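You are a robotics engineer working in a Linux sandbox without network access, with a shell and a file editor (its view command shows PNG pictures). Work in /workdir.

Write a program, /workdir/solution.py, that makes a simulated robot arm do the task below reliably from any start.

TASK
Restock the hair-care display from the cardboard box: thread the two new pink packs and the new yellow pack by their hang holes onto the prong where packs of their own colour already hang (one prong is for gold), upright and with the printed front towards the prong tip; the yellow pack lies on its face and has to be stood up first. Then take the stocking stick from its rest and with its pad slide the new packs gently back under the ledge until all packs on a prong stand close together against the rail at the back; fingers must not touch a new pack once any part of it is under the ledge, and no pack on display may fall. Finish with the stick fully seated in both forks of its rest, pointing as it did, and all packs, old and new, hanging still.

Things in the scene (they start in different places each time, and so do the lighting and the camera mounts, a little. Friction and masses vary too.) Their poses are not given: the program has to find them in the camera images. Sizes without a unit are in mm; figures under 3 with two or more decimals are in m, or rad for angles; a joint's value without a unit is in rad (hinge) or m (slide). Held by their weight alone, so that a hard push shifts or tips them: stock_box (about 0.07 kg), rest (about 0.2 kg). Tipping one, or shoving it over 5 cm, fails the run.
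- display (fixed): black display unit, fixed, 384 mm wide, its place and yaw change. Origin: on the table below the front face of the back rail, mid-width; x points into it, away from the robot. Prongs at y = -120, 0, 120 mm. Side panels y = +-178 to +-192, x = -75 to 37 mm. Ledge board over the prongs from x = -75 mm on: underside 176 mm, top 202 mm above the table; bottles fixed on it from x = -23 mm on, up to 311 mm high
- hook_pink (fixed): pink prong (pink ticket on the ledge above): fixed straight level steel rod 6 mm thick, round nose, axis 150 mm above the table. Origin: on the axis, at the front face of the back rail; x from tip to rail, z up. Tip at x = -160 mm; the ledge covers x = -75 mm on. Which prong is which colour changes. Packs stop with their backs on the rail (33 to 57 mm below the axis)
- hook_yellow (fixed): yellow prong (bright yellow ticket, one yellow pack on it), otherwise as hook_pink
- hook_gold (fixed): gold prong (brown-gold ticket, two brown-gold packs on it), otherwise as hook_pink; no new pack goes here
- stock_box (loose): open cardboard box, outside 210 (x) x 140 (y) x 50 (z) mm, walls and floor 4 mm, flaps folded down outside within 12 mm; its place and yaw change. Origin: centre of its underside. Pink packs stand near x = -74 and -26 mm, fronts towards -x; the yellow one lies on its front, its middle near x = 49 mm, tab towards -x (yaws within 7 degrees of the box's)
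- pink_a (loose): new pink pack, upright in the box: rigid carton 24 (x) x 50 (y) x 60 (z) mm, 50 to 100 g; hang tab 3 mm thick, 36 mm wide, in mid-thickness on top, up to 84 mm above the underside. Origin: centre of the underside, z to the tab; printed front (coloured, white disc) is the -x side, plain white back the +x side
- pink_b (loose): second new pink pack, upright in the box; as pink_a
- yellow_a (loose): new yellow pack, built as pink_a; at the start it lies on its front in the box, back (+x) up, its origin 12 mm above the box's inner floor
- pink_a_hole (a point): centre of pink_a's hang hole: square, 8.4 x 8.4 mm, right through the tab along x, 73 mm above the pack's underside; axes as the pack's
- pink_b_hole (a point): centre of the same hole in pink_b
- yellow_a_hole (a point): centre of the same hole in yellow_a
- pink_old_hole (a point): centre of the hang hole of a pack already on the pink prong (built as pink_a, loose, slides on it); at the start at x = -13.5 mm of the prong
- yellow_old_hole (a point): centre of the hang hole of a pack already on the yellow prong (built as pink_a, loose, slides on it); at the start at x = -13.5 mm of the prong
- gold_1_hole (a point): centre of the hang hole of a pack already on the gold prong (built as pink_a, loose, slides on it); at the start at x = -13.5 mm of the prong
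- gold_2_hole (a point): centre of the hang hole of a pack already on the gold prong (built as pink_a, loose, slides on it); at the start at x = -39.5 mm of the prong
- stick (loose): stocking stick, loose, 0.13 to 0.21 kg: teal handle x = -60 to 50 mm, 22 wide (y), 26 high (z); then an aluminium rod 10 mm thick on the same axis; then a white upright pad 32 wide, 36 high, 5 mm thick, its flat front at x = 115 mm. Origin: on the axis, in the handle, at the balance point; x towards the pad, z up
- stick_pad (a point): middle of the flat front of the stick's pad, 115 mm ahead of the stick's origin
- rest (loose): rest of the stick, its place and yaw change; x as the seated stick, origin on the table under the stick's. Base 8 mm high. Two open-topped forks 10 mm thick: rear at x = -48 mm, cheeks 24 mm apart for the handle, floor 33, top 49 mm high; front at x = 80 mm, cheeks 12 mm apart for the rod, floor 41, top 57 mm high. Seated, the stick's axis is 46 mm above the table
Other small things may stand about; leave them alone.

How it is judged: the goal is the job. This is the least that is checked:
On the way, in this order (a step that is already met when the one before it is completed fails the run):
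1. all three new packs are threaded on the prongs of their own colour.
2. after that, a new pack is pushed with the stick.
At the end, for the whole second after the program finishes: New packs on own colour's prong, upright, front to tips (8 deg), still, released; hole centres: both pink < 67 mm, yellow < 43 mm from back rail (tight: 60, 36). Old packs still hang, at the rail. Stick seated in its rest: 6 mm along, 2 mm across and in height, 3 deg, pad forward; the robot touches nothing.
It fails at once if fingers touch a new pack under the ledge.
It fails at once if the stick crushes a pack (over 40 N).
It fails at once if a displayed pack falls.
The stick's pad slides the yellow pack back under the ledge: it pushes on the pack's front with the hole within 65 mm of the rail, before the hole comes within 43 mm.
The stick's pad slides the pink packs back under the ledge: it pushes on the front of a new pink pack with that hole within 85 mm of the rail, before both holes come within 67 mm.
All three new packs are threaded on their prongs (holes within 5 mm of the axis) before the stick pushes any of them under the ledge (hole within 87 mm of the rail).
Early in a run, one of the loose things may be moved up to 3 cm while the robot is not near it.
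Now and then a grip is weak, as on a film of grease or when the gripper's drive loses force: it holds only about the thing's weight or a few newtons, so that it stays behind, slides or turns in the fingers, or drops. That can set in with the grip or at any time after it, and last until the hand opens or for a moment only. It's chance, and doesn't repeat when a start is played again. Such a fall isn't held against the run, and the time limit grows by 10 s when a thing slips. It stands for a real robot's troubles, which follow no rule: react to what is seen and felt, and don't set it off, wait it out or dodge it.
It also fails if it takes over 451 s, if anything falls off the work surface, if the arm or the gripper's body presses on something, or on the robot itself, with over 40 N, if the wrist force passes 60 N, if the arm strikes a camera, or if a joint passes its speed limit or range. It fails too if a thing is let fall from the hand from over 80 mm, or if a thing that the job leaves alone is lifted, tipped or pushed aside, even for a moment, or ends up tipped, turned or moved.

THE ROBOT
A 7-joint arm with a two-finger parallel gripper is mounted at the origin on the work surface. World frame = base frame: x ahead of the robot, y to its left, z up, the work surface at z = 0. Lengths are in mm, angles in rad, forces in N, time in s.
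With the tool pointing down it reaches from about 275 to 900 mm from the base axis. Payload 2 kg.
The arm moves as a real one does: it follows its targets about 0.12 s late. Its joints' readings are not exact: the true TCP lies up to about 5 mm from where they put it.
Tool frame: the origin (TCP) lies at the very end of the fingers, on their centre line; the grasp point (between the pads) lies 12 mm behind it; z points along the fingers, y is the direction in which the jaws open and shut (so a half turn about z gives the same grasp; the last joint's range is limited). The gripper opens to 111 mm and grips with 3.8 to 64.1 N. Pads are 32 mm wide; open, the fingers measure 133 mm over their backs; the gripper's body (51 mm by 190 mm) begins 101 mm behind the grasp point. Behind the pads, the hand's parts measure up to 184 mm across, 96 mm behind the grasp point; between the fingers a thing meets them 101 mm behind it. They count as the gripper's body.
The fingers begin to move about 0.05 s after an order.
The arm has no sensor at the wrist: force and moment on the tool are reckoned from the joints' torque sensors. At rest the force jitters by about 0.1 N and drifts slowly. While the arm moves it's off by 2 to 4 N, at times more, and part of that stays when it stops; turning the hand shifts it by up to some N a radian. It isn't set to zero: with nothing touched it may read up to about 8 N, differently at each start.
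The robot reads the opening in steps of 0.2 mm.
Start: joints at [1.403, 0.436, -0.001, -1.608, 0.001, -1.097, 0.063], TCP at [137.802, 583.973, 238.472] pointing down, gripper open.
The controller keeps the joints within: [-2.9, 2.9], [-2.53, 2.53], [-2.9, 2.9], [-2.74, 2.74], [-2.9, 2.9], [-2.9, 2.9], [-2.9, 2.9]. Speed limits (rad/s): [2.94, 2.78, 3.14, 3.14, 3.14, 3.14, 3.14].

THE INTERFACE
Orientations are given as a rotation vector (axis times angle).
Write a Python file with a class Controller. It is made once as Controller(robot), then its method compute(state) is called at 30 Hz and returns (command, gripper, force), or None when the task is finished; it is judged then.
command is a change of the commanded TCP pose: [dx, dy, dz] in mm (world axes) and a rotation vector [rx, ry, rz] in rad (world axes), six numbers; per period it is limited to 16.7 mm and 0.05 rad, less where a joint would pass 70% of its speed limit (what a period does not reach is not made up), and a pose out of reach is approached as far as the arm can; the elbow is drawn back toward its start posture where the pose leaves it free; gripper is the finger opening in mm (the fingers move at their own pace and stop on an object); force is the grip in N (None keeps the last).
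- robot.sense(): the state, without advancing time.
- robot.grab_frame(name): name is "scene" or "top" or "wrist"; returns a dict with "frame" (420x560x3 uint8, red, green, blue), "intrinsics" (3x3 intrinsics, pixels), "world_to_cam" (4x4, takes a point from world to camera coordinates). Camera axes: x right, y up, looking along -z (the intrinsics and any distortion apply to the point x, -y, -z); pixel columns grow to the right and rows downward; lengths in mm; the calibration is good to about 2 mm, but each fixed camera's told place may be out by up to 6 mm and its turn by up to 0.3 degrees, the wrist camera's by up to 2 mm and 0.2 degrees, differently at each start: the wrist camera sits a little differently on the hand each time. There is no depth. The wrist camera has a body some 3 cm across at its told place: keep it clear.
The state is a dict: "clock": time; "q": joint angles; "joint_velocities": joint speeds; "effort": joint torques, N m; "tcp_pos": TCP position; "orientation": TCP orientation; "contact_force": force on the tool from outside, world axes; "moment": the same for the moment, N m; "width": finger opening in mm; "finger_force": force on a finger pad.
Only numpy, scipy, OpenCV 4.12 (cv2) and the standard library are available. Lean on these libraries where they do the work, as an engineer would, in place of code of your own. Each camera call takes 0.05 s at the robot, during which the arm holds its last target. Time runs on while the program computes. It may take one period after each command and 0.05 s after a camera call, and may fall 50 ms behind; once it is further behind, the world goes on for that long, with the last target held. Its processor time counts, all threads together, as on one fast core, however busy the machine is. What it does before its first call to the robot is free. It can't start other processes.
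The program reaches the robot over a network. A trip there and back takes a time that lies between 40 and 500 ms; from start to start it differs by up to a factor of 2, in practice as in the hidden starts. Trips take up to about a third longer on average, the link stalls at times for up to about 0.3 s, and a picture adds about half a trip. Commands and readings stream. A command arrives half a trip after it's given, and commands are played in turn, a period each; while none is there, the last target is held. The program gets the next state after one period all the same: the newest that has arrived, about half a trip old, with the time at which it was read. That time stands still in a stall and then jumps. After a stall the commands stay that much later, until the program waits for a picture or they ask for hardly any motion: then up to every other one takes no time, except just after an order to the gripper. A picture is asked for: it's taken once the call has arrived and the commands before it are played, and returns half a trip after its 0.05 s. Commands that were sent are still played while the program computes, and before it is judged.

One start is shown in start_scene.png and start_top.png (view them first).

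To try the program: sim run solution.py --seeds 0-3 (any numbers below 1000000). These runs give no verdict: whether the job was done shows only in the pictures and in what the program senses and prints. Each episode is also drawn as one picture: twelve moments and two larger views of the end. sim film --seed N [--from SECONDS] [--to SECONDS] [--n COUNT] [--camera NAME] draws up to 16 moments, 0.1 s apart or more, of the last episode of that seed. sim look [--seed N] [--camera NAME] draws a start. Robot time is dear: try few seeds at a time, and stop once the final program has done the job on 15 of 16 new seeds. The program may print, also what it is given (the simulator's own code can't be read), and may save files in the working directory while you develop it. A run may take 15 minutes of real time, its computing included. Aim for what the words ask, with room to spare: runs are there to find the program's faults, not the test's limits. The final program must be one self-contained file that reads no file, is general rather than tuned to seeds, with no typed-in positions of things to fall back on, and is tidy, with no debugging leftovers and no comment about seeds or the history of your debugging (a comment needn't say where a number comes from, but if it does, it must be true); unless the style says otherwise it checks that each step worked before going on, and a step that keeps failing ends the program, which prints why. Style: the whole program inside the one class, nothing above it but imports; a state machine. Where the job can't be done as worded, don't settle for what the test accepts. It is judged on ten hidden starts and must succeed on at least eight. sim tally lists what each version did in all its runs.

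View /workdir/start_scene.png

View /workdir/start_top.png

```bash
cd /workdir; ls -la; sim --help; sim run --help; sim film --help; sim look --help; nproc; free -g; python3 -V; pip list 2>/dev/null
```

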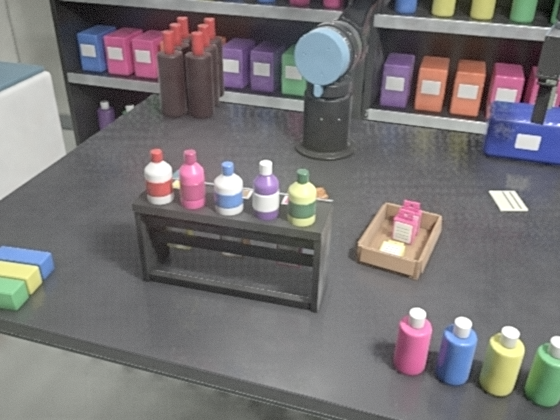

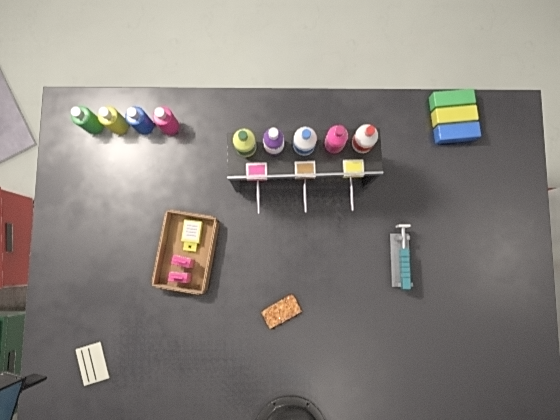

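```text
total 640
drwxr-xr-x  3 agent agent   4096 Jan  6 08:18 .
drwxr-xr-x 23 root  root    4096 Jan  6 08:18 ..
drwxr-xr-x  2 agent agent   4096 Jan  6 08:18 pics
-rw-r--r--  1 agent agent 350921 Jan  1  1970 start_scene.png
-rw-r--r--  1 agent agent 288775 Jan  1  1970 start_top.png
usage: sim [-h] {run,look,film,tally} ...

positional arguments:
  {run,look,film,tally}

options:
  -h, --help            show this help message and exit
usage: sim run [-h] [--seeds SEEDS] [--film] program

positional arguments:
  program

options:
  -h, --help     show this help message and exit
  --seeds SEEDS
  --film
usage: sim film [-h] [--seed SEED] [--from START] [--to STOP] [--n N]
                [--camera CAMERA]

options:
  -h, --help       show this help message and exit
  --seed SEED
  --from START
  --to STOP
  --n N
  --camera CAMERA
usage: sim look [-h] [--seed SEED] [--camera CAMERA]

options:
  -h, --help       show this help message and exit
  --seed SEED
  --camera CAMERA
4
               total        used        free      shared  buff/cache   available
Mem:               7           0           7           0           0           7
Swap:              0           0           0
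Python 3.13.15
```

```bash
cd /workdir; for s in 0 1 2 3 4 5; do sim look --seed $s --camera top; done; sim look --seed 0 --camera wrist; sim look --seed 0 --camera scene; ls pics; python3 -c "import numpy, scipy, cv2; print(numpy.__version__, scipy.__version__, cv2.__version__)"; python3 -c "import matplotlib"; sim tally
```

```text
picture: /workdir/pics/look_1.png
picture: /workdir/pics/look_2.png
picture: /workdir/pics/look_3.png
picture: /workdir/pics/look_4.png
picture: /workdir/pics/look_5.png
picture: /workdir/pics/look_6.png
picture: /workdir/pics/look_7.png
picture: /workdir/pics/look_8.png
look_1.png
look_2.png
look_3.png
look_4.png
look_5.png
look_6.png
look_7.png
look_8.png
2.3.5 1.16.1 4.12.0
no runs yet
Traceback (most recent call last):
  File "<string>", line 1, in <module>
    import matplotlib
ModuleNotFoundError: No module named 'matplotlib'
```

```bash
cd /workdir; python3 -c "
import cv2,numpy as np
ims=[cv2.imread(f'pics/look_{i}.png') for i in range(1,9)]
print([i.shape for i in ims])
cv2.imwrite('m.png',np.vstack([np.hstack(ims[0:3]),np.hstack(ims[3:6])]))
cv2.imwrite('m2.png',np.hstack(ims[6:8]))
"
```

View /workdir/m.png

View /workdir/m2.png

```text
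[(420, 560, 3), (420, 560, 3), (420, 560, 3), (420, 560, 3), (420, 560, 3), (420, 560, 3), (420, 560, 3), (420, 560, 3)]
```

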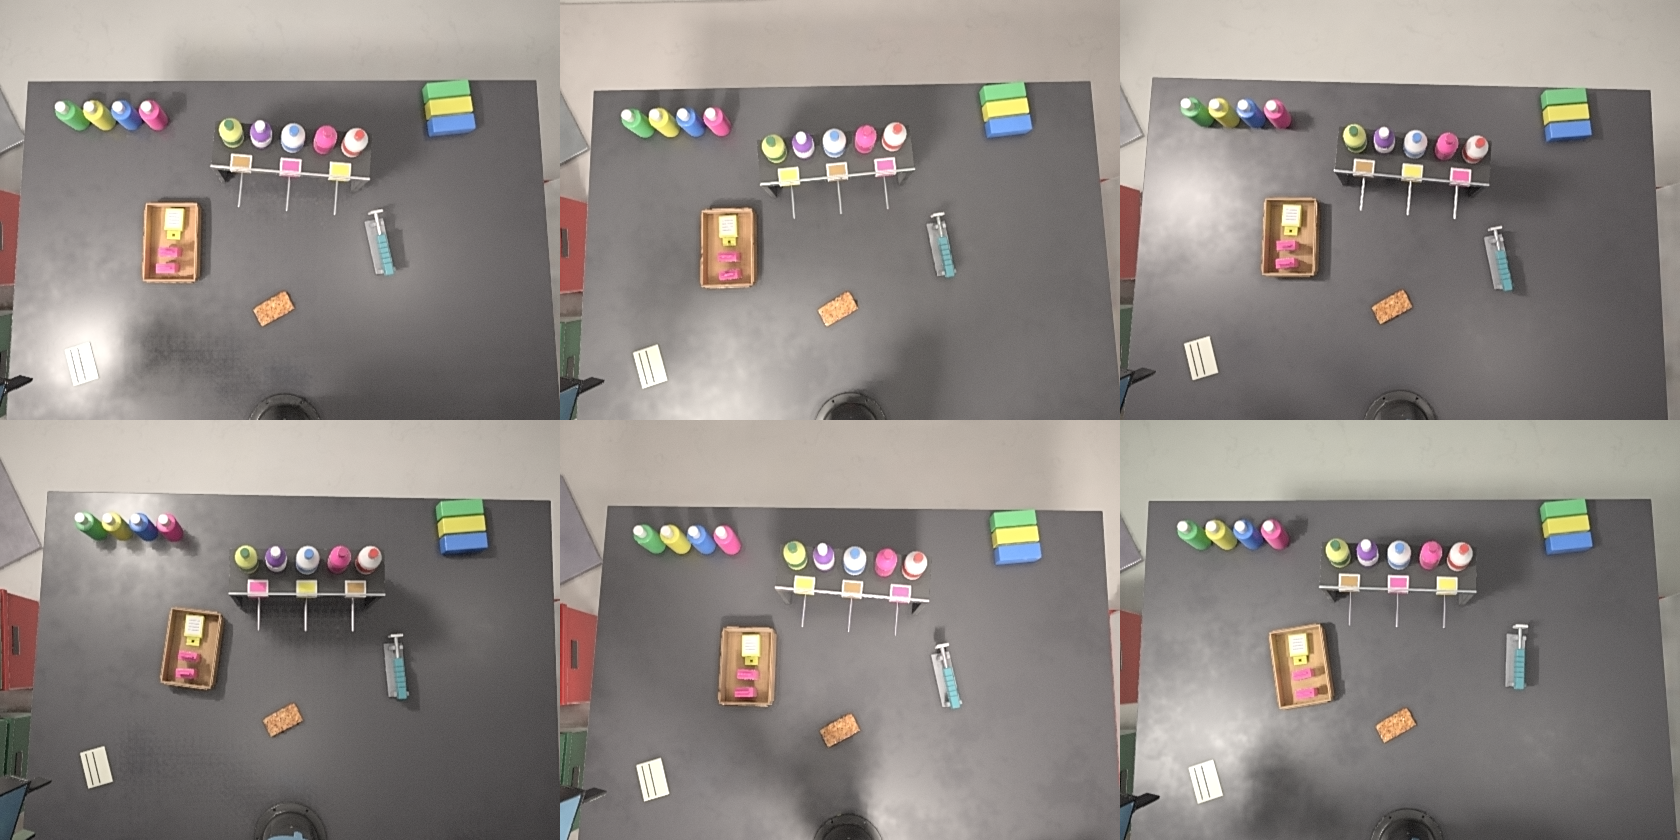

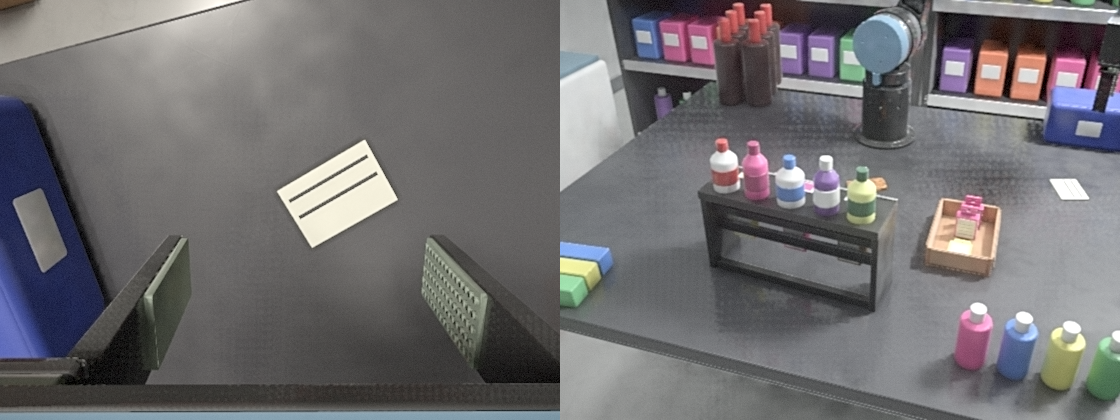

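```bash
mkdir -p /workdir/dev /workdir/log; cd /workdir; cat > dev/p0.py <<'E'
import numpy as np, cv2, pickle, time
from scipy.spatial.transform import Rotation as Rot
class Controller:
    def __init__(s, robot):
        s.r=robot; s.n=0
        np.set_printoptions(precision=4,suppress=True,linewidth=160)
    def compute(s, st):
        s.n+=1
        if s.n==1:
            print(st)
            R=Rot.from_rotvec(st['orientation']).as_matrix(); print(R)
            d={}
            for c in ('top','scene','wrist'):
                f=s.r.grab_frame(c); d[c]=f
                print(c,{k:v for k,v in f.items() if k!='frame'})
                print(np.linalg.inv(f['world_to_cam']))
                print(s.r.sense()['clock'])
            T=np.eye(4);T[:3,:3]=R;T[:3,3]=st['tcp_pos']
            print(np.linalg.inv(T)@np.linalg.inv(d['wrist']['world_to_cam']))
            pickle.dump((st,d),open('/workdir/log/p0.pkl','wb'))
        print(s.n,st['clock'],st['tcp_pos'],st['contact_force'],st['width'])
        if s.n>50: return None
        return ([0,0,3 if 10<s.n<=20 else 0,0,0,0],111 if s.n<10 else 40,20)
E
sim run dev/p0.py --seeds 0; ls log pics
```

```text
seed 0: ran (4.25 s)
  peaks (forces smoothed over 0.04 s; joint_speed as a share of its limit): {'wrist_N': 0.84, 'joint_speed': 0.06}
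  printed:
    {'clock': 0.0, 'q': array([ 1.4034,  0.437 , -0.0011, -1.609 ,  0.0007, -1.0972,  0.0631]), 'joint_velocities': array([-0.0014, -0.0004, -0.0012,  0.0004,  0.0013,  0.0024, -0.0002]), 'effort': array([  1.1046, -41.533 ,  -1.4176,  14.0697,  -0.254 ,  -0.7698,  -0.1446]), 'tcp_pos': array([137.6269, 583.4912, 237.769 ]), 'orientation': array([ 2.4627,  1.9491, -0.002 ]), 'contact_force': array([ 2.2117,  2.3983, -3.899 ]), 'moment': array([ 0.3141, -0.5396, -0.1548]), 'finger_force': 0.0, 'width': 111.15899999999999}
    [[ 0.2297  0.9733 -0.0004]
     [ 0.9733 -0.2297 -0.0015]
     [-0.0016 -0.0001 -1.    ]]
    top {'intrinsics': array([[440.7805,   0.    , 279.4997],
           [  0.    , 440.7805, 212.2152],
           [  0.    ,   0.    ,   1.    ]]), 'world_to_cam': array([[   -0.0073,    -1.    ,     0.002 ,    15.06  ],
           [    0.9934,    -0.0071,     0.1143,  -592.7926],
           [   -0.1143,     0.0028,     0.9934, -1184.4019],
           [    0.    ,     0.    ,     0.    ,     1.    ]])}
    [[  -0.0073    0.9934   -0.1143  453.6214]
     [  -1.       -0.0071    0.0028   14.1731]
     [   0.002     0.1143    0.9934 1244.3731]
     [   0.        0.        0.        1.    ]]
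    0.2667
    scene {'intrinsics': array([[575.1583,   0.    , 279.0117],
           [  0.    , 575.1583, 203.477 ],
           [  0.    ,   0.    ,   1.    ]]), 'world_to_cam': array([[   -0.2885,     0.9575,     0.0077,   137.0547],
           [   -0.5113,    -0.1608,     0.8442,   207.2077],
           [    0.8096,     0.2396,     0.5359, -1826.0727],
           [    0.    ,     0.    ,     0.    ,     1.    ]])}
    [[  -0.2885   -0.5113    0.8096 1623.7779]
     [   0.9575   -0.1608    0.2396  339.6688]
     [   0.0077    0.8442    0.5359  802.6399]
     [   0.        0.        0.        1.    ]]
    0.6667
    wrist {'intrinsics': array([[440.3624,   0.    , 283.1678],
           [  0.    , 440.3624, 203.8839],
           [  0.    ,   0.    ,   1.    ]]), 'world_to_cam': array([[   0.9735,   -0.2289,   -0.0001,   10.5222],
           [   0.2209,    0.9394,   -0.262 , -545.2446],
           [   0.0601,    0.2551,    0.9651, -598.9888],
           [   0.    ,    0.    ,    0.    ,    1.    ]])}
    [[  0.9735   0.2209   0.0601 146.1712]
     [ -0.2289   0.9394   0.2551 667.4087]
     [ -0.0001  -0.262    0.9651 435.1892]
     [  0.       0.       0.       1.    ]]
    1.05
    [[   0.0008    0.9655    0.2605   83.3278]
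     [   1.       -0.0008   -0.0002  -10.9789]
     [   0.        0.2605   -0.9655 -197.5496]
     [   0.        0.        0.        1.    ]]
    1 0.0 [137.6269 583.4912 237.769 ] [ 2.2117  2.3983 -3.899 ] 111.15899999999999
    2 1.075 [137.6426 583.5256 237.7906] [ 2.0357  2.3157 -3.8673] 111.15899999999999
    3 1.1167 [137.6528 583.5118 237.7621] [ 2.142   2.5443 -3.9008] 111.15899999999999
    4 1.1333 [137.6599 583.5218 237.7693] [ 2.2985  2.4514 -3.8688] 111.15899999999999
    5 1.1833 [137.6534 583.4756 237.7429] [ 2.2953  2.2362 -3.9557] 111.15899999999999
    6 1.2 [137.6838 583.5057 237.7445] [ 2.2958  2.4764 -4.0152] 111.15899999999999
    7 1.2333 [137.6422 583.5112 237.7862] [ 2.127   2.2381 -4.0825] 111.15899999999999
    8 1.2833 [137.5902 583.5195 237.7407] [ 2.3706  2.2836 -3.9245] 111.15899999999999
    9 1.3083 [137.6308 583.5111 237.7513] [ 2.2368  2.4519 -3.6937] 111.15899999999999
    10 1.3417 [137.6577 583.5122 237.7771] [ 2.4065  2.3215 -4.0321] 111.15899999999999
    11 1.3583 [137.6247 583.511  237.7309] [ 2.1668  2.2738 -3.9426] 111.15899999999999
    12 1.4167 [137.5998 583.5071 237.7567] [ 2.2396  2.4661 -3.8233] 110.97999999999999
    13 1.4333 [137.6474 583.4979 237.7924] [ 2.2233  2.2101 -3.7857] 110.97999999999999
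    14 1.4833 [137.6541 583.4829 237.7325] [ 2.0815  2.3453 -3.8174] 110.97999999999999
    15 1.4917 [137.6466 583.4846 237.7343] [ 2.2062  2.2976 -3.9748] 110.97999999999999
    16 1.525 [137.6267 583.5067 237.8043] [ 2.0704  2.3188 -3.8113] 110.97999999999999
    17 1.5833 [137.6268 583.5412 237.7738] [ 2.4189  2.4982 -3.8041] 110.97999999999999
    18 1.6 [137.6752 583.4981 237.7509] [ 2.1757  2.5567 -4.1328] 110.97999999999999
    19 1.6333 [137.6547 583.5307 237.8012] [ 2.1361  2.2608 -3.7389] 110.97999999999999
    20 1.6833 [137.6338 583.4333 237.7541] [ 2.205   2.7222 -4.1937] 104.71499999999999
    21 1.7083 [137.5739 583.284  237.9525] [ 2.2704  2.5127 -4.7766] 99.34499999999998
    22 1.7417 [137.5676 582.9153 238.9618] [ 2.8117  2.6467 -5.4978] 90.932
    23 1.775 [137.487  582.5878 240.8126] [ 2.7082  2.8955 -6.296 ] 81.803
    24 1.8167 [137.4606 582.653  244.1495] [ 3.0662  2.1381 -6.5069] 70.16799999999999
    25 1.85 [137.5228 583.0068 247.4838] [ 3.0469  2.415  -6.2656] 60.681
    26 1.875 [137.5316 583.326  250.0441] [ 2.6482  2.7751 -6.1691] 53.521
    27 1.9167 [137.5342 583.9173 254.2195] [ 3.1139  2.6931 -6.3061] 45.644999999999996
    28 1.9417 [137.5443 584.1365 256.6249] [ 3.1749  3.1698 -6.3643] 43.318
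    29 1.9833 [137.6239 584.1905 260.497 ] [ 3.4671  3.5051 -6.6731] 41.349
    30 2.0083 [137.5822 584.1576 262.781 ] [ 2.7145  3.6054 -6.6723] 40.812
    31 2.0333 [137.6135 584.1826 264.8995] [ 2.8009  3.9003 -6.5052] 40.45399999999999
    32 2.0833 [137.7356 584.5221 268.1254] [ 2.2741  3.2871 -6.3064] 40.096
    33 2.1167 [137.832  584.7343 269.2115] [ 2.0604  3.6548 -6.8779] 40.096
    34 2.1417 [137.8871 584.7183 269.5927] [ 2.3648  3.8266 -7.1892] 40.096
    35 2.1833 [137.8907 584.5088 269.6053] [ 2.0931  3.8087 -7.968 ] 40.096
    36 2.2167 [137.8639 584.3923 269.6528] [ 2.0374  3.9256 -7.5158] 40.096
    37 2.25 [137.892  584.3053 269.6468] [ 1.8882  3.9625 -7.7882] 39.916999999999994
    38 2.2833 [137.9018 584.2773 269.5702] [ 1.8864  3.8613 -7.5239] 39.916999999999994
    39 2.3167 [137.8059 584.2713 269.4998] [ 2.1043  4.0402 -7.4991] 39.916999999999994
    40 2.3333 [137.8554 584.2462 269.4446] [ 2.1842  4.2381 -7.505 ] 39.916999999999994
    41 2.3833 [137.7771 584.2153 269.2702] [ 2.031   3.9715 -7.6   ] 39.916999999999994
    42 2.4167 [137.758  584.2458 269.1425] [ 1.9103  3.8621 -7.6633] 39.916999999999994
    43 2.45 [137.8026 584.2317 269.0126] [ 1.9187  4.1192 -7.2962] 39.916999999999994
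    44 2.4833 [137.8393 584.2005 268.866 ] [ 1.9648  3.8201 -7.2274] 39.916999999999994
    45 2.5167 [137.7965 584.192  268.791 ] [ 2.1221  3.8692 -7.2007] 39.916999999999994
    46 2.55 [137.8402 584.2241 268.7712] [ 2.0794  3.7814 -7.2743] 39.916999999999994
    47 2.5833 [137.9259 584.181  268.7288] [ 2.3246  3.9521 -7.099 ] 39.916999999999994
    48 2.6 [137.8325 584.1934 268.6905] [ 2.1152  3.9528 -6.939 ] 39.916999999999994
    49 2.65 [137.8328 584.1996 268.6474] [ 2.375   3.9046 -7.1605] 39.916999999999994
    50 2.6833 [137.8222 584.1785 268.6738] [ 2.1547  3.7395 -7.061 ] 39.916999999999994
    51 2.7167 [137.8098 584.1802 268.6686] [ 2.1627  4.0641 -7.0027] 39.916999999999994
seed 0 drawn, picture: /workdir/pics/film_1_0.png
1 run
log:
p0.pkl

pics:
film_1_0.png
look_1.png
look_2.png
look_3.png
look_4.png
look_5.png
look_6.png
look_7.png
look_8.png
```

View /workdir/pics/film_1_0.png

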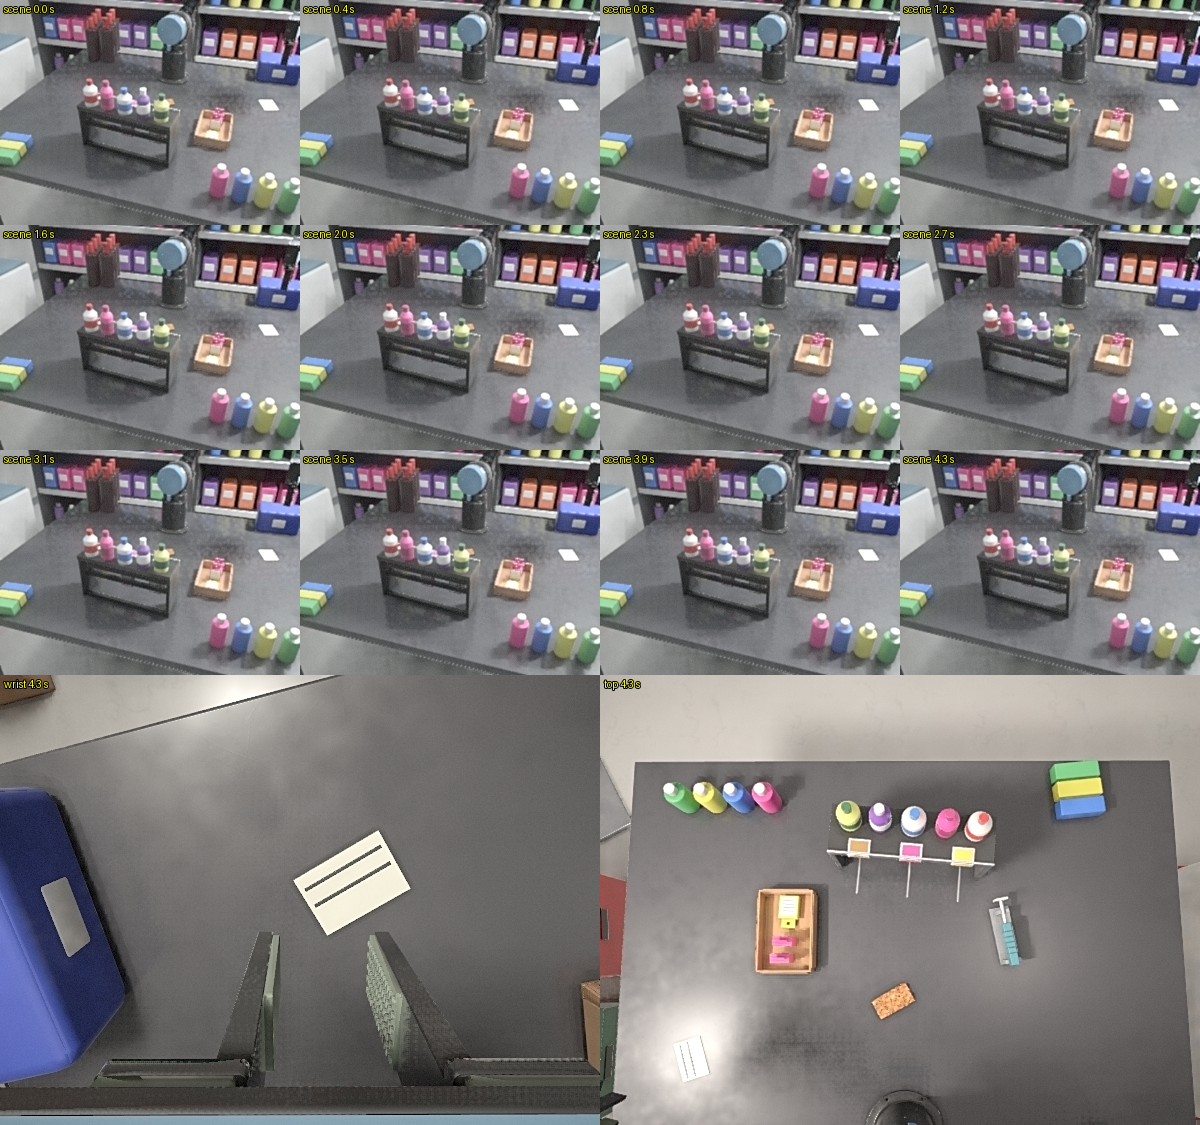

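```bash
cd /workdir; cat > dev/base.py <<'E'
import numpy as np, cv2, pickle, time
from scipy.spatial.transform import Rotation as Rot
class Base:
    def __init__(s, robot):
        s.r=robot; s.g=None; s.w=111; s.f=20; s.log=[]; s.pics=[]
        np.set_printoptions(precision=2,suppress=True,linewidth=160)
    def compute(s, st):
        s.st=st
        if s.g is None:
            s.p=np.array(st['tcp_pos']); s.R=Rot.from_rotvec(st['orientation']); s.g=s.main()
        s.log.append((dict(st),s.p.copy(),s.R.as_rotvec()))
        try: c=next(s.g)
        except StopIteration:
            pickle.dump((s.log,s.pics),open(f'/workdir/log/{s.name}.pkl','wb')); return None
        return (list(c),s.w,s.f)
    def ori(s,yaw,tilt,roll=0):
        return Rot.from_euler('z',yaw,degrees=True)*Rot.from_euler('x',roll,degrees=True)*Rot.from_euler('y',-tilt,degrees=True)*Rot.from_euler('x',np.pi)
    def wait(s,t):
        for i in range(int(t*30)): yield np.zeros(6)
    def move(s,p,R=None,v=250,w=0.8):
        R=s.R if R is None else R
        d=np.array(p)-s.p; r=(R*s.R.inv()).as_rotvec()
        T=max(1.875*np.linalg.norm(d)/v,1.875*np.linalg.norm(r)/w,0.3); n=int(T*30)+1
        u=np.arange(n+1)/n; u=10*u**3-15*u**4+6*u**5
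        for k in np.diff(u):
            s.p=s.p+d*k; s.R=Rot.from_rotvec(r*k)*s.R
            yield np.r_[d*k,r*k]
    def pic(s,tag,cams=('wrist',)):
        yield from s.wait(0.5)
        for c in cams:
            f=s.r.grab_frame(c); st=s.r.sense(); s.pics.append((tag,c,f,st))
        yield np.zeros(6)
        st=s.st
        print(tag,round(st['clock'],1),st['q'],'err',st['tcp_pos']-s.p,np.degrees((Rot.from_rotvec(st['orientation'])*s.R.inv()).as_rotvec()),'F',st['contact_force'],st['width'])
E
cat > dev/mk.sh <<'E'
cat /workdir/dev/base.py /workdir/dev/$1.py > /workdir/dev/_$1.py
E
cat > dev/p1.py <<'E'
class Controller(Base):
    name='p1'
    def main(s):
        yield from s.pic('start',('top','scene'))
        yield from s.move([470,320,200],s.ori(0,0)); yield from s.pic('box0',('wrist','scene','top'))
        yield from s.move([470,320,130],s.ori(0,25)); yield from s.pic('box25')
        yield from s.move([470,320,130],s.ori(0,45)); yield from s.pic('box45',('wrist','scene'))
        yield from s.move([470,320,130],s.ori(0,60)); yield from s.pic('box60',('wrist','scene'))
        yield from s.move([500,130,150],s.ori(0,45)); yield from s.pic('d45',('wrist','scene'))
        yield from s.move([520,0,120],s.ori(0,45)); yield from s.pic('d45b',('wrist','scene','top'))
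        yield from s.move([520,0,120],s.ori(0,60)); yield from s.pic('d60',('wrist','scene'))
        yield from s.move([520,0,140],s.ori(0,75)); yield from s.pic('d75',('wrist','scene'))
        yield from s.move([520,-120,120],s.ori(0,45)); yield from s.pic('d45c')
        yield from s.move([480,-260,130],s.ori(0,30)); yield from s.pic('s30')
        yield from s.move([480,-260,130],s.ori(0,0)); yield from s.pic('s0',('wrist','scene'))
        yield from s.move([420,-100,130],s.ori(-40,-20,15)); yield from s.pic('a')
        yield from s.move([420,100,100],s.ori(0,-45)); yield from s.pic('m45',('wrist','scene'))
        s.w=50
        yield from s.move([420,100,150],s.ori(60,0,-20)); yield from s.pic('b')
E
sh dev/mk.sh p1; sim run dev/_p1.py --seeds 0
```

```text
seed 0: ran (41.47 s)
  peaks (forces smoothed over 0.04 s; joint_speed as a share of its limit): {'wrist_N': 1.77, 'joint_speed': 0.64}
  printed:
    start 1.2 [ 1.4   0.44 -0.   -1.61  0.   -1.1   0.06] err [ 0.01  0.05 -0.03] [ 0. -0.  0.] F [ 2.18  2.31 -3.9 ] 110.97999999999999
    box0 6.1 [ 0.81  0.47 -0.21 -1.69  0.11 -0.99  0.57] err [0.3  0.37 0.8 ] [ 0.01 -0.1  -0.01] F [ 3.77 -0.78 -5.08] 110.97999999999999
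    box25 8.1 [ 1.27  0.57 -0.54 -2.06 -0.16 -0.29  1.  ] err [0.52 0.09 1.21] [ 0.05 -0.1  -0.06] F [ 6.45 -0.48 -3.55] 110.97999999999999
    box45 10.3 [ 1.7   0.96 -0.92 -2.19  0.09  0.12  1.09] err [0.2  0.41 0.72] [-0.   -0.09 -0.01] F [ 3.96 -2.94 -0.81] 110.97999999999999
    box60 12.3 [ 1.85  1.28 -0.98 -2.24  0.41  0.3   1.1 ] err [0.37 0.21 0.81] [ 0.   -0.1  -0.03] F [ 2.87 -1.33 -1.78] 110.97999999999999
    d45 15.1 [ 1.2   0.64 -0.73 -2.43  0.17  0.44  0.54] err [0.21 0.38 0.91] [ 0.03 -0.1  -0.02] F [ 2.97 -0.57 -1.11] 110.97999999999999
    d45b 17.9 [ 0.5   0.57 -0.44 -2.55 -0.12  0.72  0.34] err [0.24 0.37 0.91] [ 0.01 -0.11 -0.02] F [ 4.04 -0.92 -1.28] 110.97999999999999
    d60 19.8 [ 0.4   0.88 -0.29 -2.7   0.07  1.43  0.29] err [0.22 0.8  0.75] [ 0.   -0.09  0.03] F [ 4.3  -1.89 -0.67] 110.97999999999999
    d75 21.8 [ 0.41  1.28 -0.25 -2.74  0.29  2.08  0.47] err [0.19 0.43 0.75] [-0.01 -0.09 -0.01] F [ 2.44 -0.72  0.59] 110.97999999999999
    d45c 24.0 [ 0.24  0.75 -0.73 -2.51 -0.68  1.01  0.54] err [0.66 0.14 1.93] [ 0.08 -0.26 -0.07] F [ 3.29 -0.75 -2.15] 110.97999999999999
    s30 26.2 [-0.45  0.43 -0.35 -2.32 -1.57  0.49  0.94] err [0.18 0.08 1.15] [ 0.01 -0.16 -0.06] F [ 4.62 -1.72 -0.39] 110.97999999999999
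    s0 29.2 [-0.01  0.74 -0.88 -1.82 -2.44  0.93  1.94] err [0.2  0.7  0.47] [ 0.01 -0.07  0.02] F [ 4.23 -0.9  -4.58] 110.97999999999999
    a 32.1 [-0.04  0.7  -0.77 -1.93 -2.41  1.23  2.57] err [0.32 0.37 0.98] [-0.04 -0.11 -0.04] F [ 5.85 -4.89 -6.2 ] 110.97999999999999
    m45 35.6 [ 0.43  0.99 -0.64 -1.51 -2.75  1.6   2.79] err [0.13 0.52 0.66] [-0.   -0.08  0.01] F [ 4.21 -2.87 -6.93] 110.97999999999999
    b 39.9 [ 1.29  0.69 -1.22 -2.26 -2.2   0.5   1.52] err [0.07 0.1  0.48] [-0.05 -0.03  0.04] F [ 3.52  4.44 -5.19] 49.941
seed 0 drawn, picture: /workdir/pics/film_2_0.png
1 run
```

```bash
cd /workdir; cat > dev/mont.py <<'E'
import pickle,sys,cv2,numpy as np
def mont(ims,fn,cols=3,tags=None):
    ims=[i.copy() for i in ims]
    if tags:
        for i,t in zip(ims,tags): cv2.putText(i,str(t),(5,18),0,0.6,(0,255,255),1)
    h=max(i.shape[0] for i in ims); w=max(i.shape[1] for i in ims)
    ims=[cv2.copyMakeBorder(i,0,h-i.shape[0],0,w-i.shape[1],0) for i in ims]
    while len(ims)%cols: ims.append(ims[0]*0)
    cv2.imwrite(fn,np.vstack([np.hstack(ims[i:i+cols]) for i in range(0,len(ims),cols)]))
if __name__=='__main__':
    log,pics=pickle.load(open(f'log/{sys.argv[1]}.pkl','rb'))
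    for c in ('wrist','scene'):
        P=[p for p in pics if p[1]==c]
        if P: mont([p[2]['frame'][...,::-1] for p in P],f'm_{c}.png',3,[p[0] for p in P])
E
python3 dev/mont.py p1
```

View /workdir/m_wrist.png

View /workdir/m_scene.png

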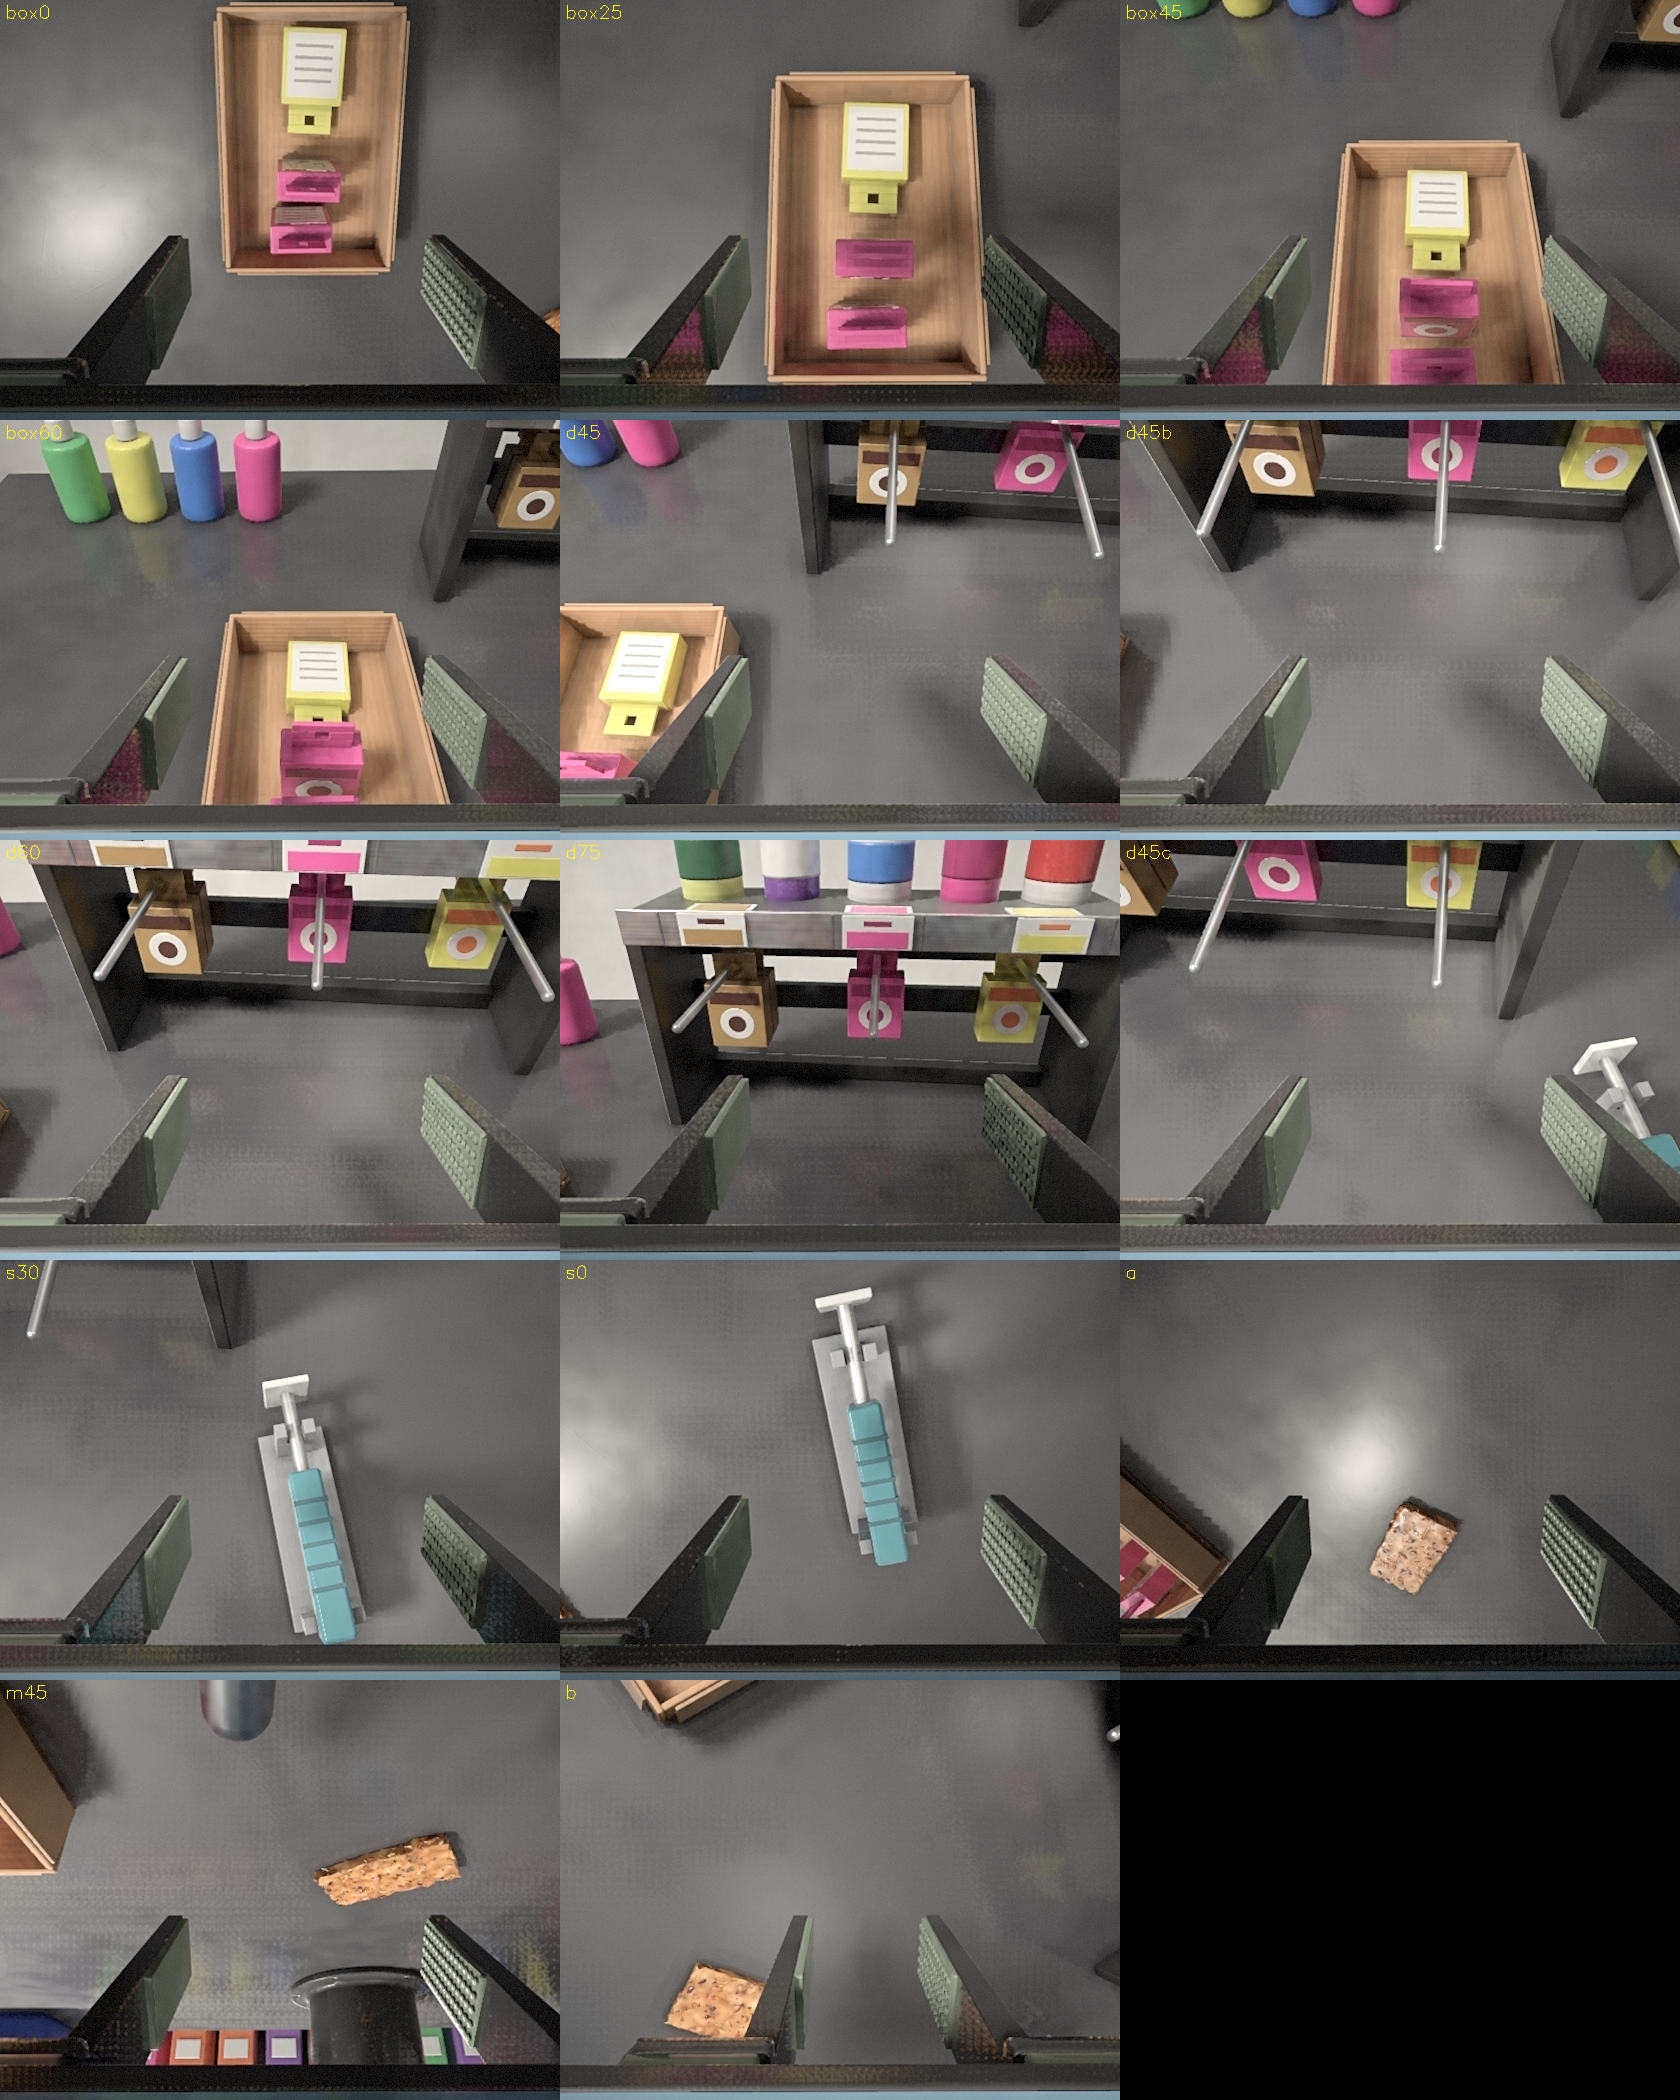

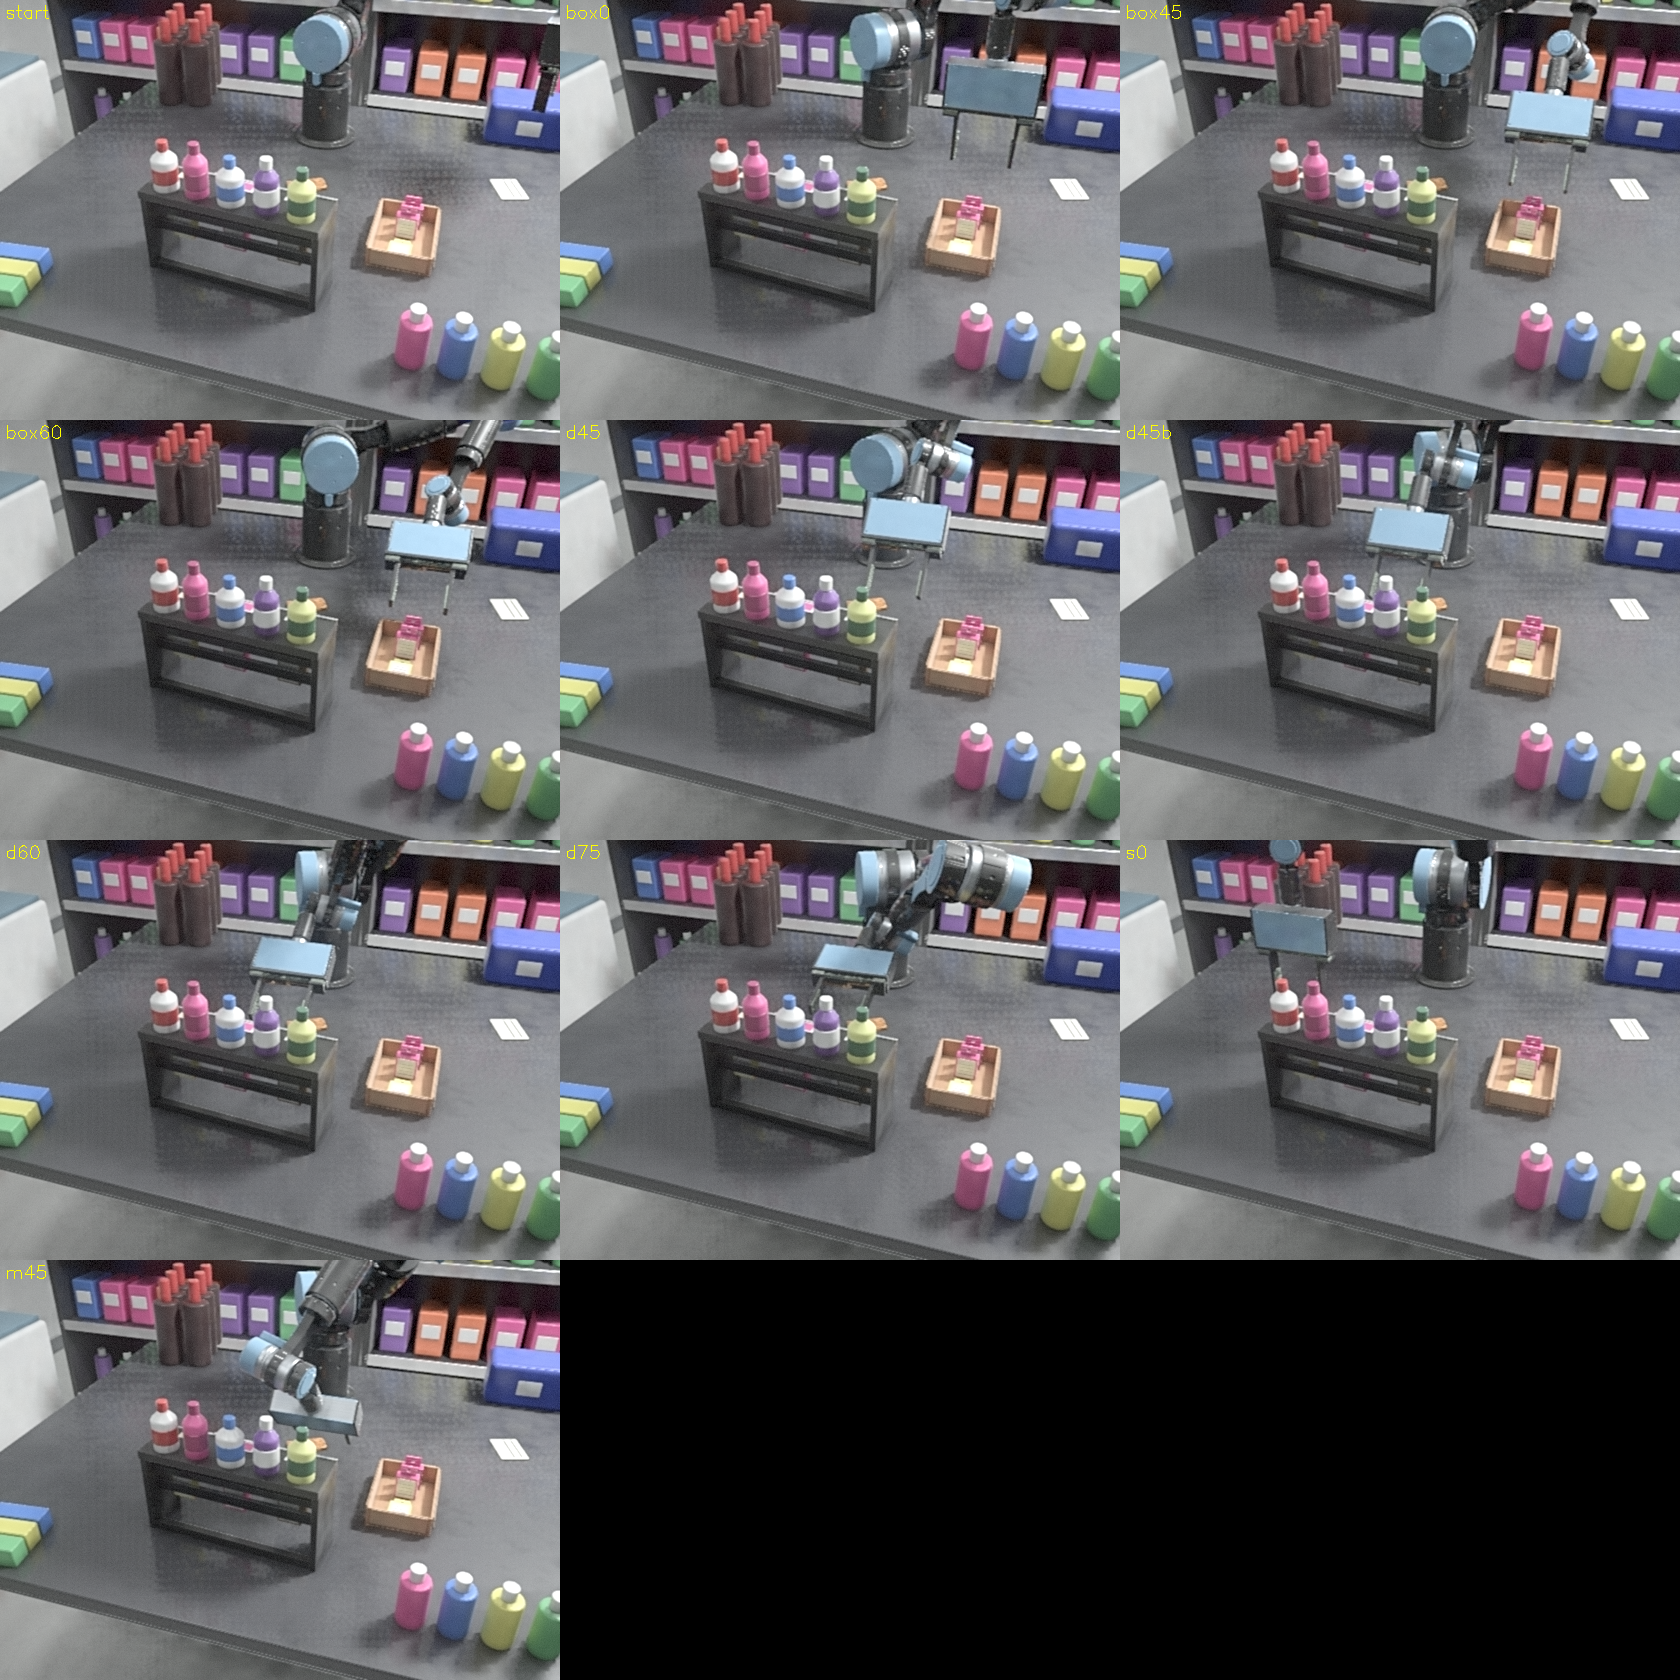

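```bash
cd /workdir; cat > dev/kin.py <<'E'
import pickle,numpy as np
from scipy.optimize import least_squares
from scipy.spatial.transform import Rotation as Rot
np.set_printoptions(precision=3,suppress=True,linewidth=160)
log,pics=pickle.load(open('log/p1.pkl','rb'))
Q=np.array([l[0]['q'] for l in log])[::5]; P=np.array([l[0]['tcp_pos'] for l in log])[::5]; O=Rot.from_rotvec([l[0]['orientation'] for l in log][::5])
import itertools
best=[]
for sg in itertools.product([1,-1],repeat=6):
    ax=np.array([[0,0,1],[0,sg[0],0],[0,0,sg[1]],[0,sg[2],0],[0,0,sg[3]],[0,sg[4],0],[0,0,sg[5]]],float)
    R=Rot.identity(len(Q))
    for i in range(7): R=R*Rot.from_rotvec(Q[:,i:i+1]*ax[i])
    D=R.inv()*O; m=D.mean(); best.append(((D*m.inv()).magnitude().mean(),sg,m.as_rotvec(),ax))
best.sort(key=lambda b:b[0]); print([b[:3] for b in best[:3]])
ax=best[0][3]
Rs=[];R=Rot.identity(len(Q))
for i in range(7): R=R*Rot.from_rotvec(Q[:,i:i+1]*ax[i]); Rs.append(R.as_matrix())
A=np.concatenate([np.tile(np.eye(3),(len(Q),1,1))]+Rs,2).reshape(-1,24)
x,res,rk,_=np.linalg.lstsq(A,P.ravel(),rcond=1e-6); print(x.reshape(-1,3),rk,np.abs(A@x-P.ravel()).max())
E
python3 dev/kin.py
```

```text
[(np.float64(4.1322165527130163e-16), (1, 1, -1, 1, -1, 1), array([-0.   , -0.   ,  3.142])), (np.float64(0.7724217122018782), (1, 1, -1, -1, -1, 1), array([ 0.296, -0.395, -2.91 ])), (np.float64(0.8284362679485766), (1, -1, -1, 1, -1, 1), array([ 0.541,  0.761, -2.294]))]
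[[ -0.      0.    153.79 ]
 [  0.     45.    153.79 ]
 [  0.     45.    264.095]
 [ -0.    -39.02  264.095]
 [  0.    -39.02  211.105]
 [ -0.    -25.02  211.105]
 [  0.    -25.02  177.625]
 [  0.      0.    177.625]] 17 1.1937117960769683e-12
```

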